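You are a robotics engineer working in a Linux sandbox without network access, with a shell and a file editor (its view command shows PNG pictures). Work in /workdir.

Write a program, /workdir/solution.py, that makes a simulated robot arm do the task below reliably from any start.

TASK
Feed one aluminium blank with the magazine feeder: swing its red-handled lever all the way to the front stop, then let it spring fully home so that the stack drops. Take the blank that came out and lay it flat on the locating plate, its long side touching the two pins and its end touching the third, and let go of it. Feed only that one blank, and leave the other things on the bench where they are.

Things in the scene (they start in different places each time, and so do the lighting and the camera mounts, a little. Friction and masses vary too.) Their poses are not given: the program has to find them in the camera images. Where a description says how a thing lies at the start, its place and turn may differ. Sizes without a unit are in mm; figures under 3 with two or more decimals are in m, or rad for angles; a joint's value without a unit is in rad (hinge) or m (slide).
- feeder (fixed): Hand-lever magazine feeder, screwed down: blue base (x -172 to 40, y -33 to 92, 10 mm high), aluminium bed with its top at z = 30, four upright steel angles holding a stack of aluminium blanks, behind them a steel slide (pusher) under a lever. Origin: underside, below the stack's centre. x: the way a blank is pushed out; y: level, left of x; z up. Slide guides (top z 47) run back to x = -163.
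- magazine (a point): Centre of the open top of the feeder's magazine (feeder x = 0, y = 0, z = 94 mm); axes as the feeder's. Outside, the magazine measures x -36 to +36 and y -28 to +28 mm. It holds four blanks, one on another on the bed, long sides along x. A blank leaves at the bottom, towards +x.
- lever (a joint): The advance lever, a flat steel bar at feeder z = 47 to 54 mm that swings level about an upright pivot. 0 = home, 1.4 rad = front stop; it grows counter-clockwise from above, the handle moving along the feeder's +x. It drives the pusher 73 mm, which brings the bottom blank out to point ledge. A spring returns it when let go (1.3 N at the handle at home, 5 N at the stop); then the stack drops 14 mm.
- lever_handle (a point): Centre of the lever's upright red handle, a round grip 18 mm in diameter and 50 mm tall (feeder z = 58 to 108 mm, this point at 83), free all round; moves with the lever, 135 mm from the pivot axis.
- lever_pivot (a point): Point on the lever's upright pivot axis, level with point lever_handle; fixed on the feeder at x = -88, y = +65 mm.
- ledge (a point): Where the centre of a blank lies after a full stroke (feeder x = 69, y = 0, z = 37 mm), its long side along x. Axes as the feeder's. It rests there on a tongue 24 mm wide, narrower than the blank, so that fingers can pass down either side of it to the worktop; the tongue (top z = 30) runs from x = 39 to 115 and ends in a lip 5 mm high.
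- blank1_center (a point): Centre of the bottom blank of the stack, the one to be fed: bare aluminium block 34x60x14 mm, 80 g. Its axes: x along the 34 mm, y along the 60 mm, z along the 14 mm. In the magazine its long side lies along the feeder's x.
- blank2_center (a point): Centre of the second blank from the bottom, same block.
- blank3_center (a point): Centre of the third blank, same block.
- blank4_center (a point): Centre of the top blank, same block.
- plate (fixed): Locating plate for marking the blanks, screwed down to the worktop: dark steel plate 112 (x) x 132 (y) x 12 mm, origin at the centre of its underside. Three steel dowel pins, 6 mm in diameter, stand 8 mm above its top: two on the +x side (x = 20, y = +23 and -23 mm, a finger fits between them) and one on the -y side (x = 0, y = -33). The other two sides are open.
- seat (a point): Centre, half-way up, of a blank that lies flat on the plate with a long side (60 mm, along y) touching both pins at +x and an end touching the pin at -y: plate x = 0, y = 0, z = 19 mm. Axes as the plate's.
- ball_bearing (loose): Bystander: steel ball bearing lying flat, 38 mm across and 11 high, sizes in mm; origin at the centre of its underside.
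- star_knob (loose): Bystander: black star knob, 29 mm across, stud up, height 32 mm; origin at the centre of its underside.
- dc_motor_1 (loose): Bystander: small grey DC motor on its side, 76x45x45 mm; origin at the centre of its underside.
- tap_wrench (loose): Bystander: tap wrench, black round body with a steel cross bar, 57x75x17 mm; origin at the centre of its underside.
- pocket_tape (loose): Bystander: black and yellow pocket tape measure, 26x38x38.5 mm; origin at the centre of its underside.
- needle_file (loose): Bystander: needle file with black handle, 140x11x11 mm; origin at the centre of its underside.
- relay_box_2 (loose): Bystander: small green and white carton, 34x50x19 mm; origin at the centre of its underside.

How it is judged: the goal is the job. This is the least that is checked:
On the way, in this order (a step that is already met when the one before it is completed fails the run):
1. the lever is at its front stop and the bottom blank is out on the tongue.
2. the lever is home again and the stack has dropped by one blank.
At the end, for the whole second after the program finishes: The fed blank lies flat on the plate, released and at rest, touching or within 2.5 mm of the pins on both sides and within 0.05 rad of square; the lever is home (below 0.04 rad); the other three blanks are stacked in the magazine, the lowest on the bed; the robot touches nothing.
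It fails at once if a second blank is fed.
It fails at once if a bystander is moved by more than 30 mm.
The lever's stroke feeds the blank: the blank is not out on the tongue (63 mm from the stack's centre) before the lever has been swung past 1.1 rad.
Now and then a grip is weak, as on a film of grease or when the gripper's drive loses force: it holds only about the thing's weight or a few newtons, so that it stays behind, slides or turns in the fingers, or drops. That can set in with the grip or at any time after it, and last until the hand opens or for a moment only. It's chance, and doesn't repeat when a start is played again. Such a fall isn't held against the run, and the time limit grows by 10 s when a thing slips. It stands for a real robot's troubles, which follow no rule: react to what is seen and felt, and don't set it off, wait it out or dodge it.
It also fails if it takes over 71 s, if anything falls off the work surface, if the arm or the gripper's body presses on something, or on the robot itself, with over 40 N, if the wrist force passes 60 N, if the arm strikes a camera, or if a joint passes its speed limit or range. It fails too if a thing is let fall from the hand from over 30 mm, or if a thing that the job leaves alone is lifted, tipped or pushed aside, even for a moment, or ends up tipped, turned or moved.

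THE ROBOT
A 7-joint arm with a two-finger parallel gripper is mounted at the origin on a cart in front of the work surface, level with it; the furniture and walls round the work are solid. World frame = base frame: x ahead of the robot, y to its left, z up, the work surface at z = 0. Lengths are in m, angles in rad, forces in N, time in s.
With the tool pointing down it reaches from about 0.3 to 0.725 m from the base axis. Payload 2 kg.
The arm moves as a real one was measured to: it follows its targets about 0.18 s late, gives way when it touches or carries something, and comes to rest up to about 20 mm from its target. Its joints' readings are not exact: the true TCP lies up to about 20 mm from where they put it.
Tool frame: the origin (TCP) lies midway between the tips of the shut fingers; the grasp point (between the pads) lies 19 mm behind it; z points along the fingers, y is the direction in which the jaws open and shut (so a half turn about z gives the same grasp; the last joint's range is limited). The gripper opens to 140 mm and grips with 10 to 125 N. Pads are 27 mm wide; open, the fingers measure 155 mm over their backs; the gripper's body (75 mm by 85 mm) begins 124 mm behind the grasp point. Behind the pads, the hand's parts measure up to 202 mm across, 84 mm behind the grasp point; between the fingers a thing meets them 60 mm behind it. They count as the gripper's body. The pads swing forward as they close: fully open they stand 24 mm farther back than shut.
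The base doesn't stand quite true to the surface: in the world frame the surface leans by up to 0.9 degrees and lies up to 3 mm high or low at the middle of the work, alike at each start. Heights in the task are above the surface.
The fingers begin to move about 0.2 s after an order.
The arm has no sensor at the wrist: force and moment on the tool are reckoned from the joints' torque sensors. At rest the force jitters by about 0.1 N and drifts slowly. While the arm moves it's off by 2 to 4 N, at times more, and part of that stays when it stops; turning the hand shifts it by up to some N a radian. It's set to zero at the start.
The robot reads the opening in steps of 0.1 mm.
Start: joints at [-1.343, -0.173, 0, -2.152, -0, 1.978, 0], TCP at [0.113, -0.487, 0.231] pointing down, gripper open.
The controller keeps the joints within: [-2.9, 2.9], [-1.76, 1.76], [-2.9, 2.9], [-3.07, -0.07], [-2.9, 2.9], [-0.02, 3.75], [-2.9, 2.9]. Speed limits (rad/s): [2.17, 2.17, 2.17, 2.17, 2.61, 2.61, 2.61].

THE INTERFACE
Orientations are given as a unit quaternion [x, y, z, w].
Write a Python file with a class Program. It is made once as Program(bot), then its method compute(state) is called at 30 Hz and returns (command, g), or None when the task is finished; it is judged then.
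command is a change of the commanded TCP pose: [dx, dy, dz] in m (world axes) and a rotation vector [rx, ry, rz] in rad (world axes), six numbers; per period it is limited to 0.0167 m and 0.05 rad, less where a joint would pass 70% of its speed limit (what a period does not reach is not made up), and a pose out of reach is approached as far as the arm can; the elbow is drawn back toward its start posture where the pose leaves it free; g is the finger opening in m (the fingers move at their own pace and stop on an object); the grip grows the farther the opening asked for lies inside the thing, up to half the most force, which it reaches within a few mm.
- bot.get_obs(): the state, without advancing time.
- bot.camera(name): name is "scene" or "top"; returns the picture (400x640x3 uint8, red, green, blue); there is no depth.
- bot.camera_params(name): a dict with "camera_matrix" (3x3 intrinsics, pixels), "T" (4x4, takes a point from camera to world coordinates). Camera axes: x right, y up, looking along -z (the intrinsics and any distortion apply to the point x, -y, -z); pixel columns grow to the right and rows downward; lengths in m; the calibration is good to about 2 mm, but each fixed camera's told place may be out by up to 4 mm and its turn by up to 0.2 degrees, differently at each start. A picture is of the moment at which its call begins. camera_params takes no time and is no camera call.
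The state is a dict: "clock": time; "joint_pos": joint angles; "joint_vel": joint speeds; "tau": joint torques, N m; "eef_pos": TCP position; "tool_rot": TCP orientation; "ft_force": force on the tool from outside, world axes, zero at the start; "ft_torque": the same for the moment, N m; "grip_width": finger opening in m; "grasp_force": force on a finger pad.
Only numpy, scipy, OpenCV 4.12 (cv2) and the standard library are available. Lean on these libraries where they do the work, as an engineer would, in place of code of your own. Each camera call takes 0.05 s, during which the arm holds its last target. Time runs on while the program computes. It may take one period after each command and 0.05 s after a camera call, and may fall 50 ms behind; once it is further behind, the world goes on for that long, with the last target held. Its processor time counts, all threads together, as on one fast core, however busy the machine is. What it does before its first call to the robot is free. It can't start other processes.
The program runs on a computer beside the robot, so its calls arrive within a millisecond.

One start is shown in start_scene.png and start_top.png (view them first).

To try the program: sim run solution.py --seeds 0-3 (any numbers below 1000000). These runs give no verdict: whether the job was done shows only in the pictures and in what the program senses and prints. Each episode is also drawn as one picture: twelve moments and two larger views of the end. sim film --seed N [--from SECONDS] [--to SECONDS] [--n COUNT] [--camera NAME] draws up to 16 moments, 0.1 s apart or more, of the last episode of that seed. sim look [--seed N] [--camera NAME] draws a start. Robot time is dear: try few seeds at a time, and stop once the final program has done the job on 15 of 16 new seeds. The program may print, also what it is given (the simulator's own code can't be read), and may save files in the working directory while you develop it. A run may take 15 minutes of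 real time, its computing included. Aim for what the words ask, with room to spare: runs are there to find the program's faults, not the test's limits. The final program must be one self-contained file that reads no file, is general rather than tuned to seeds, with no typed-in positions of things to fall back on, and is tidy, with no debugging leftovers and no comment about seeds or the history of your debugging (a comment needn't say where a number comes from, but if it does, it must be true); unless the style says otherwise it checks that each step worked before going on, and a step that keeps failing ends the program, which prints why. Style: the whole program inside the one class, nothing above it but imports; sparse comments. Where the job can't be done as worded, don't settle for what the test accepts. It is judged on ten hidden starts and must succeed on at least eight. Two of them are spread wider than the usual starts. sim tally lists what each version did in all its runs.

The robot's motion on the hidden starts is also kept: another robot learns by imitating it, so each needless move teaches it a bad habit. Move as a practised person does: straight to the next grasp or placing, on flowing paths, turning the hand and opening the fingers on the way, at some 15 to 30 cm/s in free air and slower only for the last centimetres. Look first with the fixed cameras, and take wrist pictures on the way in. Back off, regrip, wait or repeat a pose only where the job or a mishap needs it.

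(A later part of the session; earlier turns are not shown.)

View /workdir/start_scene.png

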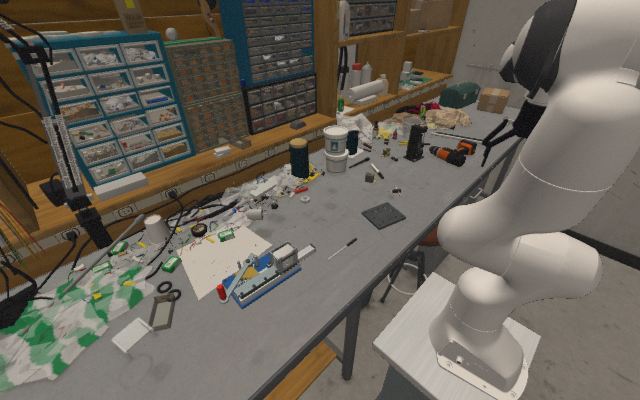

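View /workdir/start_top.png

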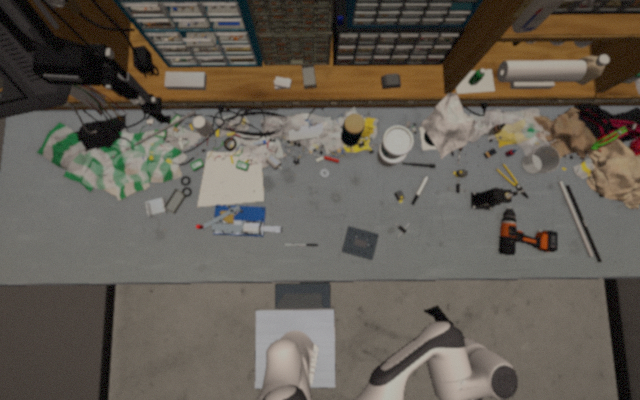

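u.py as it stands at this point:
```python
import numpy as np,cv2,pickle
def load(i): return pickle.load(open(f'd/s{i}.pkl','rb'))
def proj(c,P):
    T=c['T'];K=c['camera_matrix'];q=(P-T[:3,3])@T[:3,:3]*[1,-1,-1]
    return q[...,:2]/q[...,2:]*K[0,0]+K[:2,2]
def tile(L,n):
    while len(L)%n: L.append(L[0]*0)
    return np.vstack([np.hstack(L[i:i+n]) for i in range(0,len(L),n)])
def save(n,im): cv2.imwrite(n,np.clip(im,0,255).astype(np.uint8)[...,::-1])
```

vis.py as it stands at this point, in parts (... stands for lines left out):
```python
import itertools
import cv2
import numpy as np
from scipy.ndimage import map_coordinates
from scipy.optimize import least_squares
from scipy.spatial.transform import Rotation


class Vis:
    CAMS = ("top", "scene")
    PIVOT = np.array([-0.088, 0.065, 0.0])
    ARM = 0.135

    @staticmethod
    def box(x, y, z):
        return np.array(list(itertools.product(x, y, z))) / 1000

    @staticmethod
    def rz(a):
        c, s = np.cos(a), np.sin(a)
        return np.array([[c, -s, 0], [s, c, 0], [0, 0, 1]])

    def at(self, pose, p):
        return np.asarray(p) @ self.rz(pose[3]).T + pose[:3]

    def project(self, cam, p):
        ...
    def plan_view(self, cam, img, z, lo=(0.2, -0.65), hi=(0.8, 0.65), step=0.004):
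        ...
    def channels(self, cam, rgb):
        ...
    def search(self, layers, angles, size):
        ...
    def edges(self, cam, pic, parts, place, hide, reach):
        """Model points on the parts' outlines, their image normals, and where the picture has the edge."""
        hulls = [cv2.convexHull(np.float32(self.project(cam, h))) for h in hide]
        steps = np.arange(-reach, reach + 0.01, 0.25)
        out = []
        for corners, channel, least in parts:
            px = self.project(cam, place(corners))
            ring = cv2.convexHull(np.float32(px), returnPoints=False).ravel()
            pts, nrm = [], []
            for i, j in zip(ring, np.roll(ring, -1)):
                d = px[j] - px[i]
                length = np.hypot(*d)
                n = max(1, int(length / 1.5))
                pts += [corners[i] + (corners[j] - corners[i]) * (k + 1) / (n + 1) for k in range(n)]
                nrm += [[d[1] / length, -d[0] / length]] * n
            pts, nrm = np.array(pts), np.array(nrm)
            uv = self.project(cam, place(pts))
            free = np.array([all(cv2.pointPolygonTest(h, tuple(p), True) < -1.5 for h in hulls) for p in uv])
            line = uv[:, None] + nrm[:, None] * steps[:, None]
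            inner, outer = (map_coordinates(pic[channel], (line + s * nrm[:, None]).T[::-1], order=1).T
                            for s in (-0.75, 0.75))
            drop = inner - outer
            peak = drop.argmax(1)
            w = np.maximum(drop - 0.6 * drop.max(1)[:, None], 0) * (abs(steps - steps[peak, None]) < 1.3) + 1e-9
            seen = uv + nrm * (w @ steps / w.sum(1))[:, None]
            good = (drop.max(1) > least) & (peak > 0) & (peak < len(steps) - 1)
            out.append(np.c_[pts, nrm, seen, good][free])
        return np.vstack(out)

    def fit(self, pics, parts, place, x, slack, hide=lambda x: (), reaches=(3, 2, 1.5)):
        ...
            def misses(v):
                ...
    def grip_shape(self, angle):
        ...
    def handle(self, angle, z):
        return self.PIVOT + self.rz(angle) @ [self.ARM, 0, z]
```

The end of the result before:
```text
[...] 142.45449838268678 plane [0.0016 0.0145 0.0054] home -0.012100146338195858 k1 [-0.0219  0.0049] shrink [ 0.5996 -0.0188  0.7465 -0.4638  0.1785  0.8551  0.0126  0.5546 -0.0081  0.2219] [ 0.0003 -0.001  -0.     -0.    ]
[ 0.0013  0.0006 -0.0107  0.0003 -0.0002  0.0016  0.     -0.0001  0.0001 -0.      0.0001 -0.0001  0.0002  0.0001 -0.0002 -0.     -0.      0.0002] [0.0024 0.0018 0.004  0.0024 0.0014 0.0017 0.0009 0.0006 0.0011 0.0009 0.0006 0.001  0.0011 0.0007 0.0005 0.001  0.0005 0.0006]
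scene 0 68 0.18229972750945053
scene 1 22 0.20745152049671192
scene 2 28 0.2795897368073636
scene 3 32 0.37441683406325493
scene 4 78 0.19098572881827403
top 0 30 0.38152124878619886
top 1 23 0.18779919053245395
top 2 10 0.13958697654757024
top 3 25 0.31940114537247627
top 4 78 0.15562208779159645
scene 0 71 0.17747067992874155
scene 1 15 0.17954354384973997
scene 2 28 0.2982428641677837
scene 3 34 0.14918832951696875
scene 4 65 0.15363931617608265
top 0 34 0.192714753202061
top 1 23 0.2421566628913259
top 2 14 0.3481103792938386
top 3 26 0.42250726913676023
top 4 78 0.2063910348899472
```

```bash
cd /workdir; python3 - <<'E'
s=open('vis.py').read()
s=s.replace('''    ARM = 0.135
''','''    ARM = 0.135
    HOME = 3.715
    LEAN = np.array([0.014, 0.005])
    SHRINK = {"blue": 0.7, "red": 0.65, "dark": 0.2, "light": 0.0}
''')
s=s.replace('''        return np.asarray(p) @ self.rz(pose[3]).T + pose[:3]
''','''        """World place of points p of a thing that stands on the bench at pose (x, y, yaw)."""
        a, b = self.LEAN
        bench = np.array([[1, 0, -a], [0, 1, -b], [a, b, 1]])
        return (np.asarray(p) @ self.rz(pose[2]).T + [pose[0], pose[1], -0.006]) @ bench.T
''')
s=s.replace("(w @ steps / w.sum(1))","(w @ steps / w.sum(1) + self.SHRINK[channel])")
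s=s.replace("self.rz(angle) @ [self.ARM","self.rz(self.HOME + angle) @ [self.ARM")
open('vis.py','w').write(s)
E
cat > ex_body.py <<'E'

import pickle,hashlib
class Program(Vis):
    def __init__(s,bot):
        cv2.setNumThreads(1)
        s.bot=bot;s.white={};s.cal={c:(bot.camera_params(c)['camera_matrix'],bot.camera_params(c)['T']) for c in s.CAMS}
        s.gen=s.run();s.g=.14;s.log=[];s.shots=[]
        st=bot.get_obs();s.p=st['eef_pos'].copy();s.R=Rotation.from_quat(st['tool_rot']);s.yaw=-1.343
        s.cp=s.p.copy()
    def compute(s,st):
        s.st=st
        if next(s.gen,'end')=='end':
            h=hashlib.md5(s.cal['top'][1].tobytes()).hexdigest()[:6]
            pickle.dump(dict(log=s.log,shots=s.shots,cal=s.cal,F=s.F,P=s.P),open(f'd/e{h}.pkl','wb'));return None
        R=Rotation.from_euler('xz',[np.pi,s.yaw]);c=np.r_[s.p-s.cp,(R*s.R.inv()).as_rotvec()];s.R=R;s.cp=s.p.copy()
        s.log.append((st,s.p.copy(),s.yaw,s.g))
        return c,s.g
    def shot(s):
        r={}
        for c in s.CAMS: r[c]=(s.bot.get_obs(),s.bot.camera(c))
        s.shots.append(r);return {c:s.channels(c,r[c][1]) for c in r}
    def go(s,p,yaw,T,w=25):
        p0,y0=s.p,s.yaw;n=int(T*30)
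        for k in range(1,n+1):
            u=k/n;u=u*u*(3-2*u);s.p=p0+(p-p0)*u;s.yaw=y0+(yaw-y0)*u;yield
        for k in range(w):yield
        if w:
            s.shot();print(np.round((s.st['eef_pos']-s.p)*1e3,1),(Rotation.from_quat(s.st['tool_rot'])*s.R.inv()).as_rotvec().round(3),s.st['ft_force'].round(1))
    def run(s):
        pics=s.shot();top=pics['top']
        f=s.search([(np.minimum(s.plan_view('top',top['blue'],.01),.5),[((-184,52),(-45,104),-.5),((-172,40),(30,92),1),((-150,-70),(25,80),0)]),
          (np.minimum(s.plan_view('top',top['red'],.095),.5),[((-212,-188),(-22,2),8)])],np.arange(-2.2,-1,.08),111)
        v=np.clip(1-s.plan_view('top',top['light'],.012),0,.2)
        p=s.search([(v,[((-72,72),(-82,82),-1.5),((-56,56),(-66,66),1),((-20,20),(-32,32),0)])],np.arange(-np.pi/2,np.pi/2,.1),57)
        parts=[(s.box((-172,40),(-33,92),(0,10)),'blue',.2),(s.box((39,111),(-12,12),(30,)),'light',.15),(s.grip_shape(0),'red',.15)]
        hid=[s.box((-163,39),(-28,28),(10,47)),s.box((-36,36),(-28,28),(10,94)),s.box((-140,-55),(50,90),(10,56))]
        s.F=F=s.fit(pics,parts,s.at,f[1:],[.05,.05,.5],lambda x:[s.at(x,h) for h in hid],(4,3,2))[0]
        s.P=P=s.fit(pics,[(s.box((-56,56),(-66,66),(0,12)),'dark',.06)],s.at,p[1:],[.05,.05,.5])[0]
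        s.g=.06
        yield from s.go(np.array([.45,-.15,.22]),-1.3,2)
        yield from s.go(s.at(F,s.handle(0,.14)),F[2]+.57,2)
        yield from s.go(s.at(F,s.handle(1.4,.14)),F[2]+1.97,2)
        yield from s.go(s.at(F,[.08,0,.125]),F[2]+np.pi,2)
        yield from s.go(s.at(F,[.08,0,.125]),F[2],3.5)
        yield from s.go(s.at(F,[.09,0,.075]),F[2],1)
        s.g=.034
        yield from s.go(s.at(P,[0,0,.06]),P[2]-np.pi/2,2)
        s.g=0
        yield from s.go(s.at(P,[-.025,0.01,.045]),P[2]-np.pi/2,1)
        f0=s.st['ft_force']
        while s.st['ft_force'][2]-f0[2]<15 and s.p[2]>-.04:
            s.p=s.p-[0,0,.0007];yield
        yield from s.go(s.p,s.yaw,.1)
        yield from s.go(s.p+[0,0,.06],s.yaw,2)
E
cat vis.py ex_body.py > ex.py; sim run ex.py --seeds 0-2
```

```text
seed 0: ran (30.57 s, 0.11 s of it while the program computed)
  peaks (forces smoothed over 0.04 s; joint_speed as a share of its limit): {'wrist_N': 17.35, 'joint_speed': 0.52}
  printed:
    [-8.5  2.9 -1.3] [0.006 0.009 0.013] [-0.4  0.7 -1.9]
    [ 3.  -2.4 -6.3] [-0.009 -0.017  0.001] [-1.7 -0.1 -0.9]
    [ 2.3 -2.5 -3.6] [-0.016  0.014 -0.012] [-5.4 -2.6  0.6]
    [-9.7 -2.2 -1.8] [-0.009  0.016 -0.012] [-4.9 -6.4 -2.5]
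    [-8.2 -5.1 -1.6] [-0.018  0.012  0.021] [ 0.3 -0.2 -1.3]
    [-3.8 -3.6 -0.5] [-0.017  0.022  0.007] [-0.8 -2.1 -2.5]
    [-0.1  0.9 -3.1] [ 0.003  0.023 -0.018] [ 0.5  0.  -1.2]
    [-0.4  0.7 -3.2] [ 0.003  0.024 -0.016] [-0.4  1.  -0.9]
    [-2.7  0.3 18. ] [-0.006  0.014 -0.011] [-7.8  3.2 16.2]
    [ 2.2 -1.9 -7.1] [-0.014 -0.008 -0.011] [-0.8  0.6 -1.4]
seed 1: ran (30.97 s, 0.11 s of it while the program computed)
  peaks (forces smoothed over 0.04 s; joint_speed as a share of its limit): {'wrist_N': 18.88, 'joint_speed': 0.52}
  printed:
    [-8.5  2.9 -1.3] [0.006 0.009 0.013] [-0.6  2.8 -1.2]
    [-7.7 -5.  -1.2] [-0.006  0.012  0.011] [-0.   2.3  1.2]
    [-1.2  1.6 -1.8] [ 0.     0.024 -0.02 ] [0.3 5.4 1.1]
    [-10.7   0.   -1.3] [ 0.004  0.02  -0.015] [-1.9  4.  -0.8]
    [-7.8 -4.3 -0.6] [-0.016  0.011  0.022] [-0.4  0.5 -1. ]
    [-4.2 -0.6  0.4] [-0.012  0.02   0.008] [0.6 1.4 0.5]
    [-1.2 -2.9 -3.1] [-0.023 -0.008 -0.008] [-0.2 -1.8 -0.1]
    [ 1.9 -1.2 -5.8] [ 0.003  0.02  -0.001] [0.1 1.2 1.1]
    [-2.9  0.7 26.8] [0.004 0.016 0.006] [-3.9  3.5 18.2]
    [ 5.2 -2.  -8.6] [-0.006 -0.012  0.009] [ 0.8  0.9 -2.2]
seed 2: ran (29.97 s, 0.11 s of it while the program computed)
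  peaks (forces smoothed over 0.04 s; joint_speed as a share of its limit): {'wrist_N': 8.04, 'joint_speed': 0.51}
  printed:
    [-8.5  2.9 -1.3] [0.006 0.009 0.013] [ 0.5 -0.9 -0.3]
    [-9.  -3.8 -1.1] [-0.004  0.015  0.012] [-1.5 -0.4  1.5]
    [-1.2  0.8 -1.2] [ 0.002  0.023 -0.02 ] [ 0.3  0.3 -0.3]
    [-10.6   1.3  -0.7] [ 0.005  0.018 -0.013] [-0.5  0.   0.8]
    [-8.9 -3.8 -0.8] [-0.014  0.015  0.019] [0.1 0.2 1.3]
    [-4.5  1.1  0.8] [0.005 0.021 0.002] [ 0.1 -1.3 -0.9]
    [-4.9  0.2 -1.4] [-0.015  0.006 -0.01 ] [ 0.1 -0.8 -1.1]
    [-0.4 -1.  -3.5] [ 0.005  0.019 -0.015] [ 0.4 -2.2  0.3]
    [-2.   1.   6.3] [ 0.004  0.012 -0.016] [-1.5 -0.8  8.4]
    [ 4.4 -1.6 -8. ] [-0.009 -0.013 -0.016] [ 0.3 -1.1 -0.1]
seed 0 drawn, picture: /workdir/pics/film_15_0.png
seed 1 drawn, picture: /workdir/pics/film_15_1.png
seed 2 drawn, picture: /workdir/pics/film_15_2.png
3 run
```

View /workdir/pics/film_15_0.png

```bash
cd /workdir; cat > v2.py <<'E'
from u import *
from vis import *
import sys
s=Vis()
for c,fn in(('scene','a.png'),('top','b.png')):
  L=[]
  for h in['8ccf31','699124','4e52ee']:
    d=pickle.load(open(f'd/e{h}.pkl','rb'));s.cal=d['cal']
    for k in(1,2,4,6,7):
        st,im=d['shots'][k][c];R=Rotation.from_quat(st['tool_rot']);w=st['grip_width']*500
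        ce=np.round(s.project(c,st['eef_pos']+[0,0,.06]));im=cv2.resize(cv2.getRectSubPix(im,(81,111),tuple(ce)),None,fx=5,fy=5,interpolation=cv2.INTER_CUBIC)
        im=np.uint8(255*(im/255)**.7)
        for sg in(1,-1):
            q=R.apply(s.box((-13.5,13.5),(sg*w,sg*(w+7.5)),(-65,0)))+st['eef_pos']
            cv2.polylines(im,[cv2.convexHull(np.int32(((s.project(c,q)-ce+[40,55])*5+2)*16))],True,(255,255,0),1,cv2.LINE_AA,4)
        L.append(im)
  save(fn,tile(L,5))
E
python3 v2.py
```

View /workdir/a.png

View /workdir/b.png

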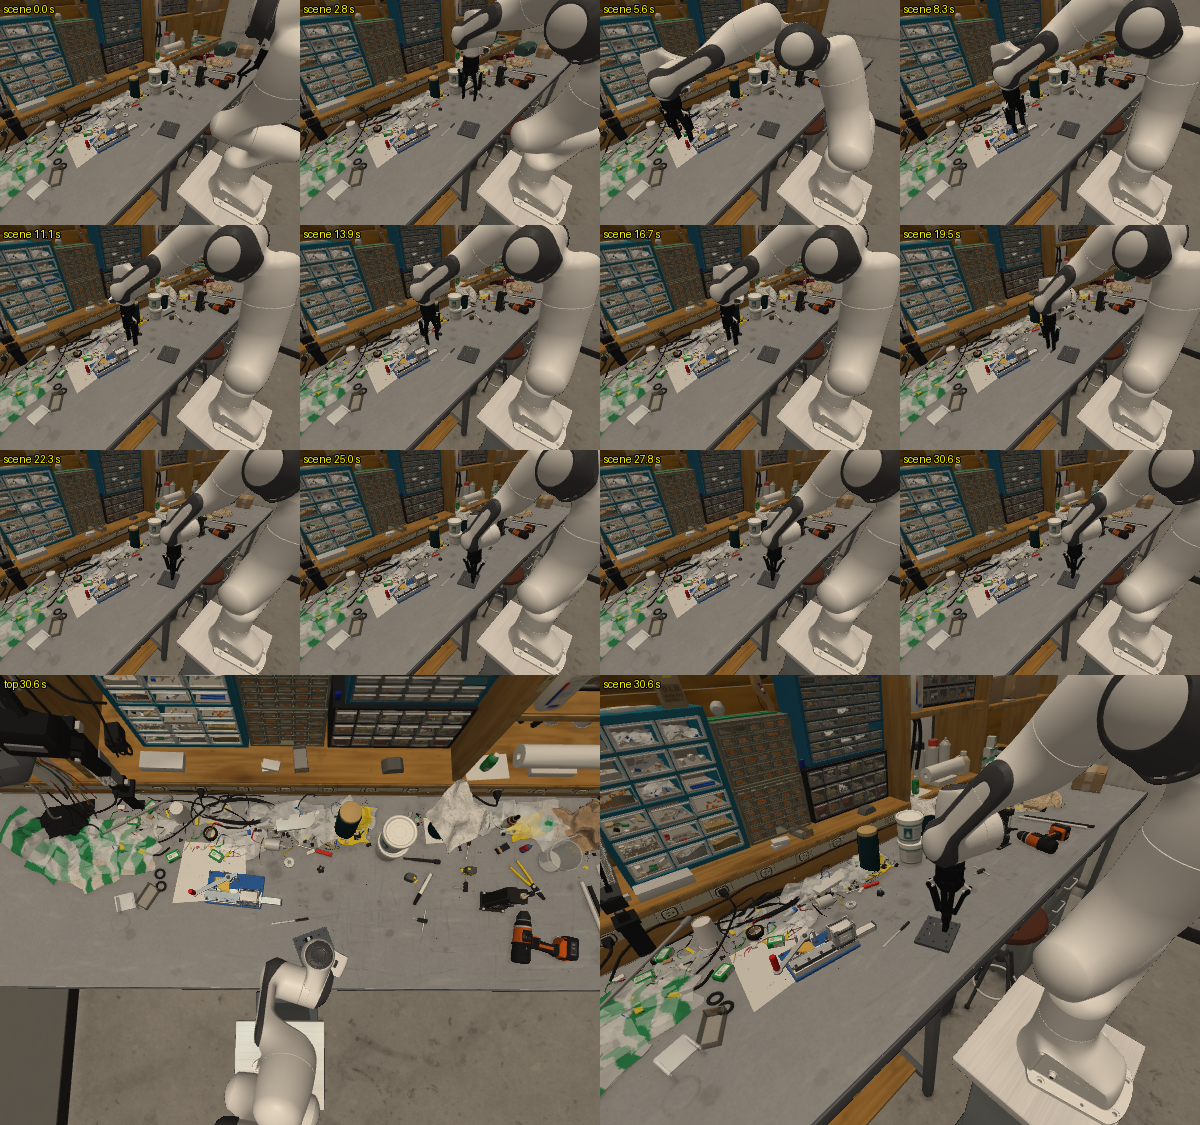

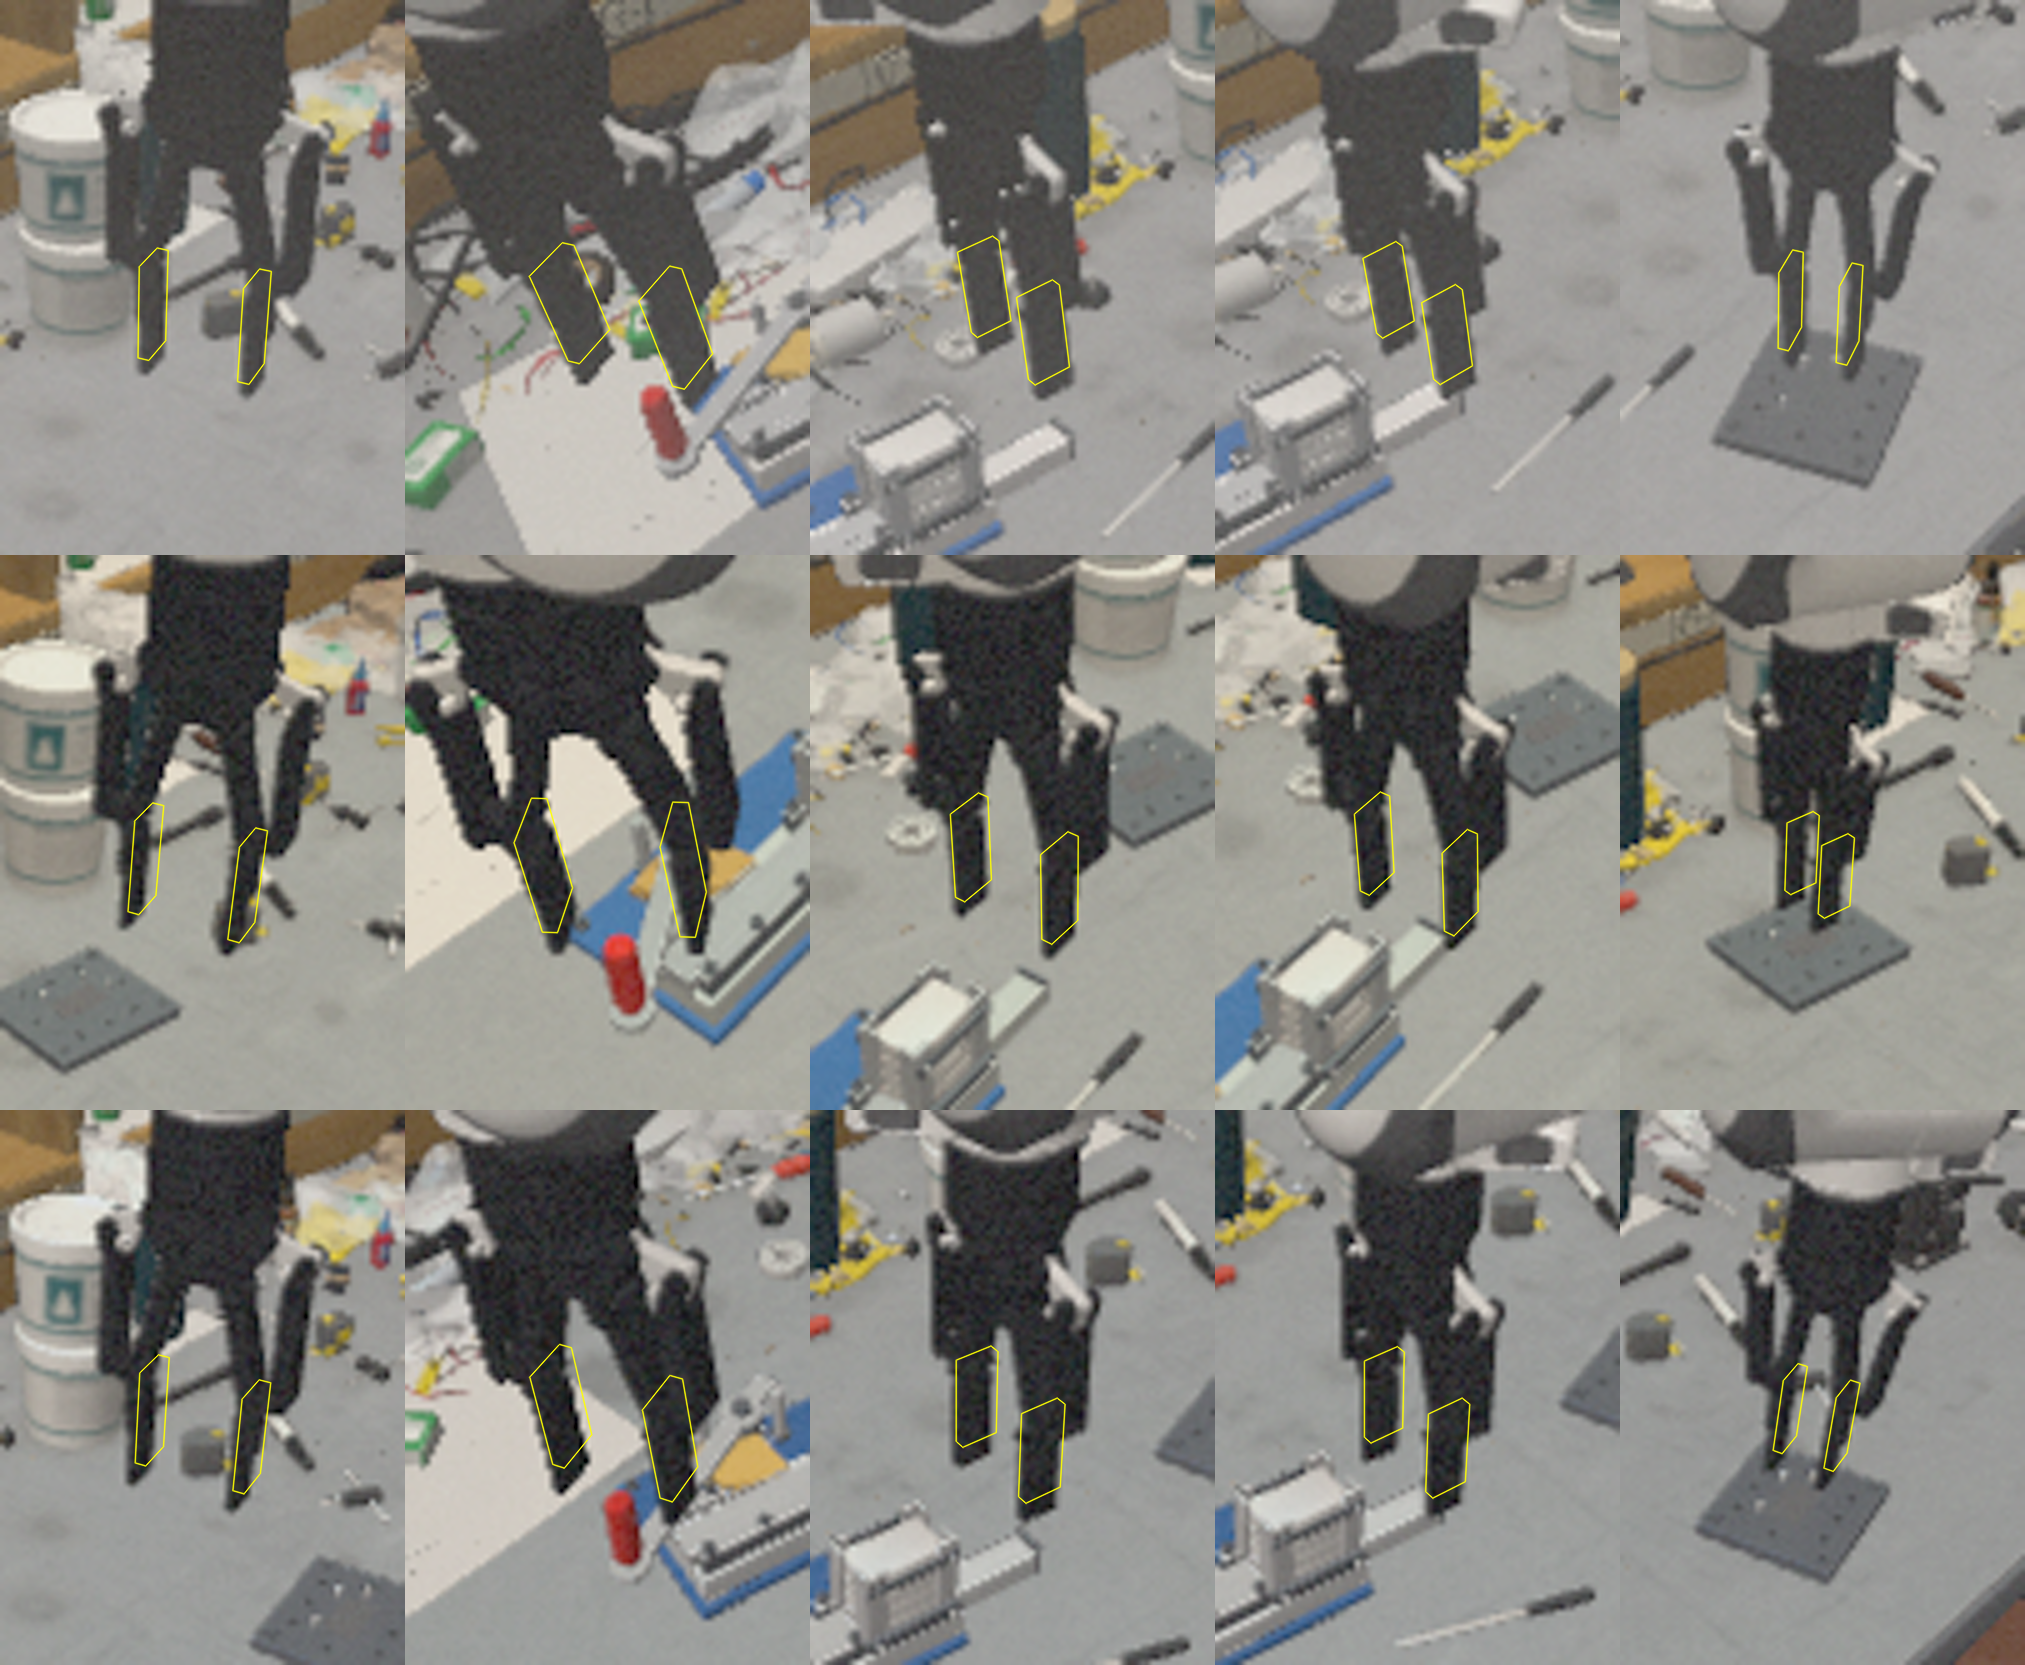

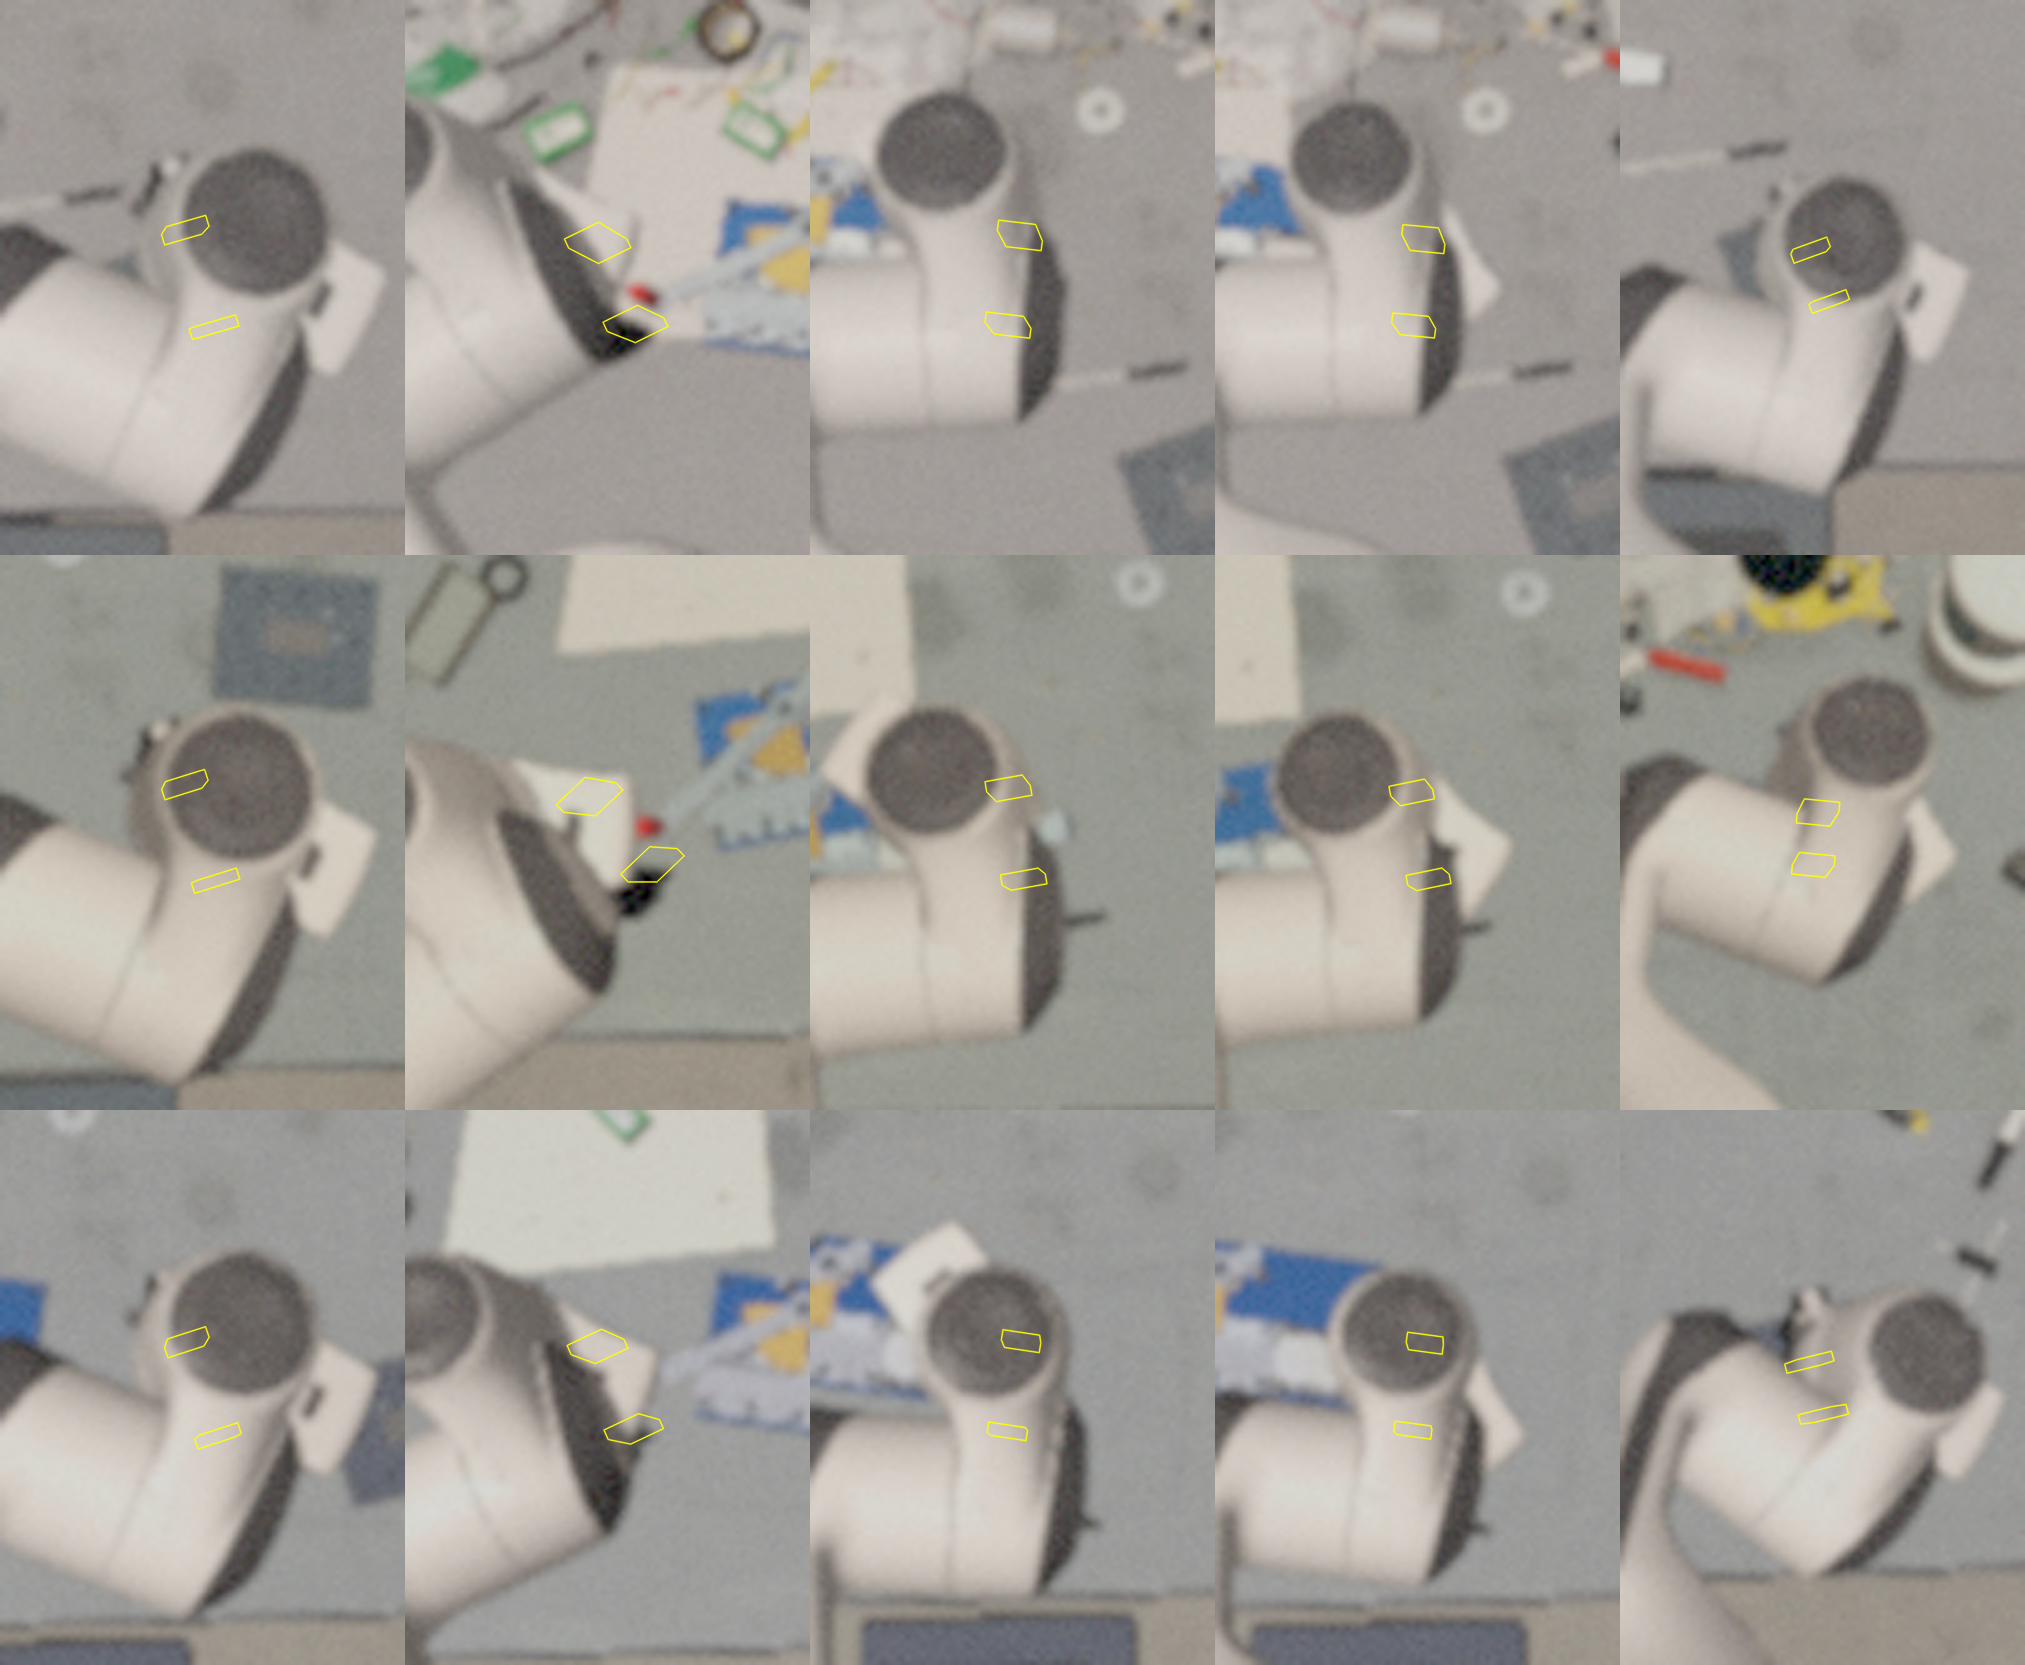

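```bash
cd /workdir; cat > kin.py <<'E'
import numpy as np
DH=[(0,.333,0),(0,0,-1),(0,.316,1),(.0825,0,1),(-.0825,.384,-1),(0,0,1),(.088,0,1)]
def frames(q):
    T=np.eye(4);o=[]
    for (a,d,al),t in zip(DH,q):
        ca,sa=1-abs(al),al;c,s=np.cos(t),np.sin(t)
        T=T@np.array([[c,-s,0,a],[s*ca,c*ca,-sa,-d*sa],[s*sa,c*sa,ca,d*ca],[0,0,0,1]]);o.append(T)
    return np.array(o)
E
cat > v3.py <<'E'
from u import *
from vis import *
from kin import *
np.set_printoptions(precision=1,suppress=True,linewidth=200)
for h in['8ccf31','699124','4e52ee']:
    s=Vis();s.white={}
    d=pickle.load(open(f'd/e{h}.pkl','rb'));s.cal=d['cal']
    for c in s.CAMS:s.channels(c,d['shots'][0][c][1])
    st=d['log'][300][0];T=frames(st['joint_pos'])[-1];print('tcp',(st['eef_pos']-T[:3,3])@T[:3,:3]*1e3,(Rotation.from_matrix(T[:3,:3]).inv()*Rotation.from_quat(st['tool_rot'])).as_rotvec()*1e3)
    for k in range(1,11):
        st,im=d['shots'][k]['scene'];R=Rotation.from_quat(st['tool_rot']);w=st['grip_width']*500
        bk=100-np.sqrt(1e4-(w-5)**2)
        parts=[(s.box((-13.5,13.5),(sg*w,sg*(w+7.5)),(-65,-bk)),'dark',.15) for sg in(1,-1)]
        hid=[R.apply(s.box((-20,20),(sg*(w-5),sg*(w+20)),(-90,-55)))+st['eef_pos'] for sg in (1,-1)]
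        x,q=s.fit({'scene':s.channels('scene',im)},parts,lambda x,p:R.apply(p)+st['eef_pos']+x,[0,0,-.008],[.03]*3,lambda x:[a+x for a in hid])
        a=np.linspace(0,2*np.pi,48,endpoint=False);ring=np.c_[np.cos(a),np.sin(a),0*a]
        st,im=d['shots'][k]['top']
        y,q2=s.fit({'top':s.channels('top',im)},[(ring,'dark',.1)],lambda x,p:R.apply(p*x[2]+[0,0,-.44])+st['eef_pos']+[x[0],x[1],0],[0,0,.032],[.1]*3,reaches=(8,4,2))
        print(k,st['eef_pos']*1e3,x*1e3,'%.2f'%q,y*1e3,'%.2f'%q2)
    st=d['shots'][9]['scene'][0];print('touch',(st['eef_pos']-s.at(d['P'],[-.025,.01,.012]))*1e3)
    if h=='699124':
        L=d['log']
        for st,p,y,g in L[-215:-50:4]+L[85:175:3]:print('%.2f'%st['clock'],p*1e3,(st['eef_pos']-p)*1e3,st['ft_force'],st['ft_torque']*10,st['grasp_force'])
        print([round(l[0]['grip_width']*1e3) for l in L[:40]])
E
python3 v3.py
```

```text
tcp [  0.   -0.  350.9] [ 0.  0. -0.]
1 [ 441.5 -147.1  218.7] [-8.4 10.4 -6.5] 1.00 [ 2.3  4.  32.2] 0.96
2 [605.1 310.4 137.7] [-21.    5.5  -2.4] 1.00 [-1.4 -7.3 31.2] 0.85
3 [536.8 150.  138.7] [-11.6   4.2  -8.9] 0.95 [-1.1 -3.8 31.8] 1.00
4 [572.2  29.9 125.6] [ -9.3   4.8 -10.9] 1.00 [-1.6 -0.4 31.6] 1.00
5 [573.7  27.  125.8] [ -9.6   4.9 -10.5] 1.00 [-1.4 -0.4 31.7] 1.00
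6 [577.7  18.7  76.8] [ -9.    4.2 -11.3] 1.00 [-2.3 -0.4 31.5] 1.00
7 [ 415.8 -123.4   56.1] [-9.7  5.7 -8.4] 0.96 [ 1.5  2.9 32.6] 0.96
8 [ 388.8 -123.1   40.6] [ -7.9   2.6 -11.7] 0.54 [ 1.4  3.  32.5] 1.00
9 [ 386.5 -123.5   17.1] [-9.8  4.4 -8.7] 0.54 [ 1.6  2.5 32.6] 0.98
10 [ 391.4 -125.7   52. ] [ -8.5   3.1 -10.4] 0.54 [ 2.3  2.5 32.7] 1.00
touch [-3.2  0.1  6.2]
tcp [  0.   -0.  350.9] [ 0.  0. -0.]
1 [ 441.5 -147.1  218.7] [ -0.6  10.4 -10.6] 0.80 [-2.4  6.5 31.8] 1.00
2 [422.7 305.7 140.5] [-10.4   3.1  -6.4] 1.00 [-3.7 -6.  31.4] 0.92
3 [408.  139.7 138.7] [ -2.6   0.6 -14.6] 0.92 [-3.3 -0.9 32.2] 1.00
4 [477.1  35.1 124.8] [-5.3  6.7 -9.5] 1.00 [-4.4  2.5 32.1] 1.00
5 [480.   30.8 125.4] [-5.6  6.7 -9.6] 1.00 [-4.4  1.5 32. ] 0.96
6 [486.1  24.9  76.4] [ -4.    5.2 -12.4] 1.00 [-5.2  2.1 31.9] 1.00
7 [ 609.5 -247.1   58.2] [  0.   10.6 -12. ] 1.00 [-7.1  9.4 31.1] 1.00
8 [ 589.  -232.7   40.2] [ -2.1  13.2 -10.9] 0.55 [-7.4  9.6 31.1] 1.00
9 [ 584.3 -230.7   19.7] [ -0.5  10.8 -12.7] 0.56 [-7.1  9.5 31.3] 1.00
10 [ 592.4 -233.5   44.3] [ -0.9  10.9 -12.8] 0.56 [-6.6  9.3 31.3] 1.00
touch [-3.4  0.5  6.6]
22.21 [ 587.2 -231.4   46.1] [ 6.  -3.6 -4.9] [ 0.1 -0.2 -0.4] [ 0.2 -1.2  0.1] 0.0
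22.34 [ 587.2 -231.4   46.1] [ 3.6 -2.1 -6.8] [0.4 0.2 0.4] [-0.1 -1.   0.3] 0.0
22.48 [ 587.2 -231.4   46.1] [ 2.4 -1.4 -6.7] [0.5 0.2 0.3] [-0.1 -1.1  0.4] 0.0
22.61 [ 587.2 -231.4   46.1] [ 2.1 -1.3 -6. ] [-0.1  0.6  0.8] [-0.3 -0.9 -0.3] 0.0
22.74 [ 587.2 -231.4   46.1] [ 2.  -1.3 -5.7] [0.2 0.7 0.6] [-0.1 -1.  -0.1] 0.0
22.88 [ 587.2 -231.4   46.1] [ 1.9 -1.3 -5.7] [0.4 0.8 0.9] [-0.3 -1.  -0.1] 0.0
23.01 [ 587.2 -231.4   46.1] [ 1.9 -1.2 -5.8] [0.2 1.  1. ] [-0.3 -0.9 -0.2] 0.0
23.24 [ 587.2 -231.4   44. ] [ 1.9 -1.2 -3.8] [0.2 1.1 1.1] [-0.4 -0.9 -0.2] 0.0
23.38 [ 587.2 -231.4   41.2] [ 1.8 -1.2 -1.3] [0.3 0.8 1.2] [-0.5 -1.  -0.2] 0.0
23.51 [ 587.2 -231.4   38.4] [ 1.4 -1.   0.2] [0.3 1.4 1.3] [-0.5 -0.9 -0.3] 0.0
23.64 [ 587.2 -231.4   35.6] [ 0.5 -0.6  1.2] [0.5 1.5 1.1] [-0.2 -0.9 -0.2] 0.0
23.77 [ 587.2 -231.4   32.8] [-0.3 -0.3  2.2] [0.7 1.3 0.7] [-0.1 -1.1  0.1] 0.0
23.91 [ 587.2 -231.4   30. ] [-1.1  0.   3.4] [1.1 1.  0.3] [ 0.1 -1.3  0.5] 0.0
24.04 [ 587.2 -231.4   27.2] [-1.9  0.4  4.5] [0.9 1.  0. ] [ 0.4 -1.4  0.4] 0.0
24.18 [ 587.2 -231.4   24.4] [-2.5  0.6  5.5] [-0.1  1.   1. ] [-0.3 -0.7 -0.5] 0.0
24.31 [ 587.2 -231.4   21.6] [-2.8  0.7  6. ] [-0.5  1.   0.6] [ 0.  -0.8 -0.7] 0.0
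24.44 [ 587.2 -231.4   18.8] [-2.9  0.8  5.9] [-1.2  1.5  0.4] [ 0.2 -0.6 -1.4] 0.0
24.57 [ 587.2 -231.4   16. ] [-3.   0.7  5.7] [0.  1.4 0.1] [ 0.4 -1.1 -0.5] 0.0
24.71 [ 587.2 -231.4   13.2] [-2.7  0.7  7. ] [-2.   2.7  6.5] [ 4.   7.3 -0.4] 3.4572626621229574
24.84 [ 587.2 -231.4   10.4] [-2.8  0.7  9.7] [-2.1  2.3  6.6] [ 3.8  7.1 -0.4] 3.2990189266274683
24.98 [ 587.2 -231.4    7.6] [-2.8  0.7 12.5] [-1.7  2.2  6.9] [ 3.6  6.4 -0.2] 3.431878750270698
25.11 [ 587.2 -231.4    4.8] [-2.9  0.7 15.2] [-1.4  2.3  8. ] [ 3.5  6.3 -0.1] 3.967635479580167
25.24 [ 587.2 -231.4    2. ] [-2.9  0.7 17.9] [-2.   2.6 10.2] [ 4.2  8.3 -0.1] 4.910913673889413
25.38 [ 587.2 -231.4   -0.8] [-2.9  0.7 20.7] [-2.5  2.8 11.8] [ 4.9 10.1 -0.2] 5.794383566826582
25.51 [ 587.2 -231.4   -3.6] [-2.9  0.7 23.4] [-2.9  3.1 13.7] [ 5.7 12.  -0.2] 6.71341403071402
25.64 [ 587.2 -231.4   -6.4] [-2.9  0.7 26.2] [-3.4  3.2 15.5] [ 6.4 13.8 -0.2] 7.629324727307676
25.77 [ 587.2 -231.4   -7.1] [-2.9  0.7 26.8] [-3.7  3.5 17.4] [ 7.1 15.5 -0.2] 8.539327444650553
25.91 [ 587.2 -231.4   -7.1] [-2.9  0.7 26.8] [-3.9  3.7 17.6] [ 7.3 16.  -0.3] 8.724089649317648
26.04 [ 587.2 -231.4   -7.1] [-2.9  0.7 26.8] [-3.8  3.5 17.9] [ 7.3 16.  -0.1] 8.784825492734853
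26.18 [ 587.2 -231.4   -7.1] [-2.9  0.7 26.8] [-3.9  3.6 17.8] [ 7.4 16.  -0.2] 8.844314008756555
26.31 [ 587.2 -231.4   -7.1] [-2.9  0.7 26.8] [-3.9  3.5 18. ] [ 7.5 16.1 -0.1] 8.90165631635682
26.44 [ 587.2 -231.4   -7.1] [-2.9  0.7 26.8] [-3.9  3.5 18. ] [ 7.5 16.2 -0.1] 8.952595272412509
26.57 [ 587.2 -231.4   -7.1] [-2.9  0.7 26.8] [-3.9  3.5 18.1] [ 7.6 16.2 -0.1] 9.001818930455556
26.81 [ 587.2 -231.4   -6.7] [-2.9  0.7 26.3] [-3.9  3.5 18.4] [ 7.5 16.5 -0. ] 9.071301751873762
26.94 [ 587.2 -231.4   -4.9] [-2.9  0.7 24.5] [-4.   3.5 18.2] [ 7.6 16.3 -0.1] 9.095259400746727
27.07 [ 587.2 -231.4   -1.8] [-2.9  0.7 21.5] [-3.8  3.5 17.9] [ 7.5 16.1 -0.1] 8.849261166424185
27.21 [ 587.2 -231.4    2.2] [-2.9  0.7 17.5] [-3.6  3.1 16. ] [ 7.  14.9  0. ] 7.9692403926515
27.34 [ 587.2 -231.4    7.1] [-2.8  0.7 12.7] [-3.2  3.1 13.8] [ 6.5 13.6  0. ] 6.892755756961719
27.48 [ 587.2 -231.4   12.6] [-2.8  0.7  7.3] [-2.9  2.8 11.2] [ 6.  12.2 -0. ] 5.633869958317064
27.61 [ 587.2 -231.4   18.4] [-2.7  0.6  1.6] [-2.7  2.7  8.4] [ 5.4 11.1 -0.1] 4.2553661579734126
27.74 [ 587.2 -231.4   24.4] [-2.7  0.6 -4.3] [-2.6  2.6  5.8] [ 4.9 10.2 -0.1] 2.824650912807556
27.88 [ 587.2 -231.4   30.3] [ -2.6   0.6 -10.1] [-1.9  2.4  2.4] [ 3.8  7.6 -0. ] 1.3461788178210554
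3.04 [ 450.  -149.6  219.9] [-8.5  2.5 -1.2] [-0.6  2.8 -1.2] [ 1.7 -0.5 -0.4] 0.0
3.24 [ 449.8 -144.1  219. ] [-8.3 -2.7 -0.3] [-0.5  2.8 -1.2] [ 1.7 -0.5 -0.4] 0.0
3.34 [ 449.3 -132.7  217. ] [ -7.7 -13.5   1.5] [-1.2  2.2 -1.1] [ 0.9 -0.2 -0.9] 0.0
3.44 [ 448.6 -115.9  214.2] [ -5.8 -26.6   4.3] [-1.2  0.9  0.1] [-0.8 -0.  -0.8] 0.0
3.54 [447.6 -94.5 210.6] [ -2.5 -39.4   7.7] [ 1.7  1.3 -1.7] [ 0.9 -1.2  1.5] 0.0
3.64 [446.6 -69.2 206.2] [  0.5 -50.2   9.7] [ 1.4 -0.6 -0.8] [-0.2 -1.2  1. ] 0.0
3.74 [445.4 -40.7 201.4] [  3.  -59.4   9.9] [ 1.4  0.8 -1.2] [ 0.4 -1.4  1. ] 0.0
3.84 [444.1  -9.6 196.1] [  4.8 -66.8   9.7] [ 0.4  0.6 -0.6] [-0.4 -1.4  0.3] 0.0
3.94 [442.7  23.3 190.5] [  6.  -70.9   9.9] [2.2 0.2 1. ] [-1.6 -2.1  1.8] 0.0
4.04 [441.2  57.3 184.7] [  6.2 -72.9  10.7] [ 1.1  1.6 -1.2] [ 1.1 -1.5  1. ] 0.0
4.14 [439.8  91.9 178.8] [  5.6 -73.8  11.6] [ 1.1  1.6 -0.2] [ 0.7 -1.4  1. ] 0.0
4.24 [438.3 126.1 173. ] [  4.4 -73.9  12.5] [ 1.6  1.3 -0.6] [ 1.  -1.6  1.3] 0.0
4.34 [436.9 159.5 167.3] [  2.3 -74.1  14. ] [-0.8  2.1 -1.4] [ 2.2 -0.4 -0.4] 0.0
4.44 [435.5 191.3 161.9] [ -0.1 -73.2  15.6] [ 1.7  0.3 -0.2] [ 1.2 -1.1  1.4] 0.0
4.54 [434.3 220.7 156.9] [ -3.2 -70.3  14.8] [ 1.1  1.7 -0.9] [ 2.  -0.7  1.3] 0.0
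4.64 [433.2 247.2 152.4] [ -7.1 -65.5  12.8] [0.9 0.9 0.9] [ 0.4 -0.7  1. ] 0.0
4.74 [432.2 269.9 148.5] [ -9.5 -60.1  11.4] [ 1.6  2.6 -0.4] [ 1.8 -0.5  2.1] 0.0
4.84 [431.4 288.3 145.4] [-10.4 -53.2  10.2] [2.2 1.7 1.6] [ 0.2 -1.4  2.2] 0.0
4.94 [430.9 301.6 143.2] [-10.6 -44.2   8.7] [1.9 1.2 0.2] [ 1.4 -0.9  1.8] 0.0
5.04 [430.5 309.2 141.9] [-10.6 -33.    6.4] [1.6 3.2 0.8] [ 1.4 -1.2  2.3] 0.0
5.14 [430.5 310.7 141.6] [-10.9 -19.3   3.3] [2.8 3.8 1.7] [ 1.2 -1.9  3.2] 0.0
5.24 [430.5 310.7 141.6] [-11.2  -9.2   0.6] [1.4 4.5 0.5] [ 2.2 -1.2  2.5] 0.0
5.34 [430.5 310.7 141.6] [-10.5  -4.9  -1.1] [1.3 3.6 0.8] [ 1.3 -1.4  2.1] 0.0
5.44 [430.5 310.7 141.6] [-9.1 -4.6 -1.7] [1.  2.2 1.4] [ 0.  -1.7  1.4] 0.0
5.54 [430.5 310.7 141.6] [-7.9 -5.4 -1.6] [1.5 2.4 1. ] [ 0.2 -1.8  1.8] 0.0
5.64 [430.5 310.7 141.6] [-7.4 -5.7 -1.4] [0.5 2.4 1. ] [ 0.2 -1.4  1.1] 0.0
5.74 [430.5 310.7 141.6] [-7.4 -5.5 -1.3] [0.3 2.4 1.3] [-0.  -1.4  1.1] 0.0
5.84 [430.5 310.7 141.6] [-7.6 -5.2 -1.2] [0.5 2.  1.2] [ 0.  -1.3  1.1] 0.0
5.94 [430.5 310.7 141.6] [-7.7 -5.  -1.2] [0.2 2.3 1.2] [ 0.1 -1.3  1. ] 0.0
6.14 [430.3 309.4 141.6] [-7.6 -3.6 -1.1] [-0.   2.2  1. ] [ 0.2 -1.2  0.8] 0.0
[140, 140, 140, 140, 140, 140, 140, 134, 126, 118, 109, 101, 93, 84, 76, 68, 61, 60, 60, 60, 60, 60, 60, 60, 60, 60, 60, 60, 60, 60, 60, 60, 60, 60, 60, 60, 60, 60, 60, 60]
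tcp [  0.   -0.  350.9] [ 0.  0. -0.]
1 [ 441.5 -147.1  218.7] [-6.2 16.2 -8.6] 1.00 [ 2.2  2.5 32.5] 0.94
2 [472.3 220.6 140.8] [ -9.5   7.2 -12.2] 0.97 [-0.6 -5.4 31.8] 0.94
3 [402.6  69.6 138.8] [ -5.7   5.1 -14.7] 0.97 [ 1.4 -1.4 32.5] 0.90
4 [432.9 -53.1 124.2] [-8.4 12.6 -9. ] 1.00 [ 2.   0.9 32.9] 0.83
5 [434.6 -58.2 124.2] [ -4.3   7.6 -14.9] 1.00 [-0.2 -4.8 36.1] 0.60
6 [438.1 -63.   75.7] [ -7.9  11.3 -10.4] 1.00 [ 1.   0.5 32.8] 0.83
7 [ 414.8 -332.7   56.9] [-4.  17.2 -9.8] 0.96 [ 2.6  6.6 32.1] 0.98
8 [ 392.9 -329.5   39.4] [ -0.3  11.  -14.8] 0.54 [ 2.5  6.8 32. ] 1.00
9 [ 391.3 -327.5   17. ] [  0.1   9.7 -16. ] 0.54 [ 2.5  6.6 32.1] 1.00
10 [ 397.7 -330.1   62.7] [  0.   10.6 -15.4] 0.54 [ 3.3  6.5 32.3] 0.96
touch [-2.5  0.9  7.1]
```

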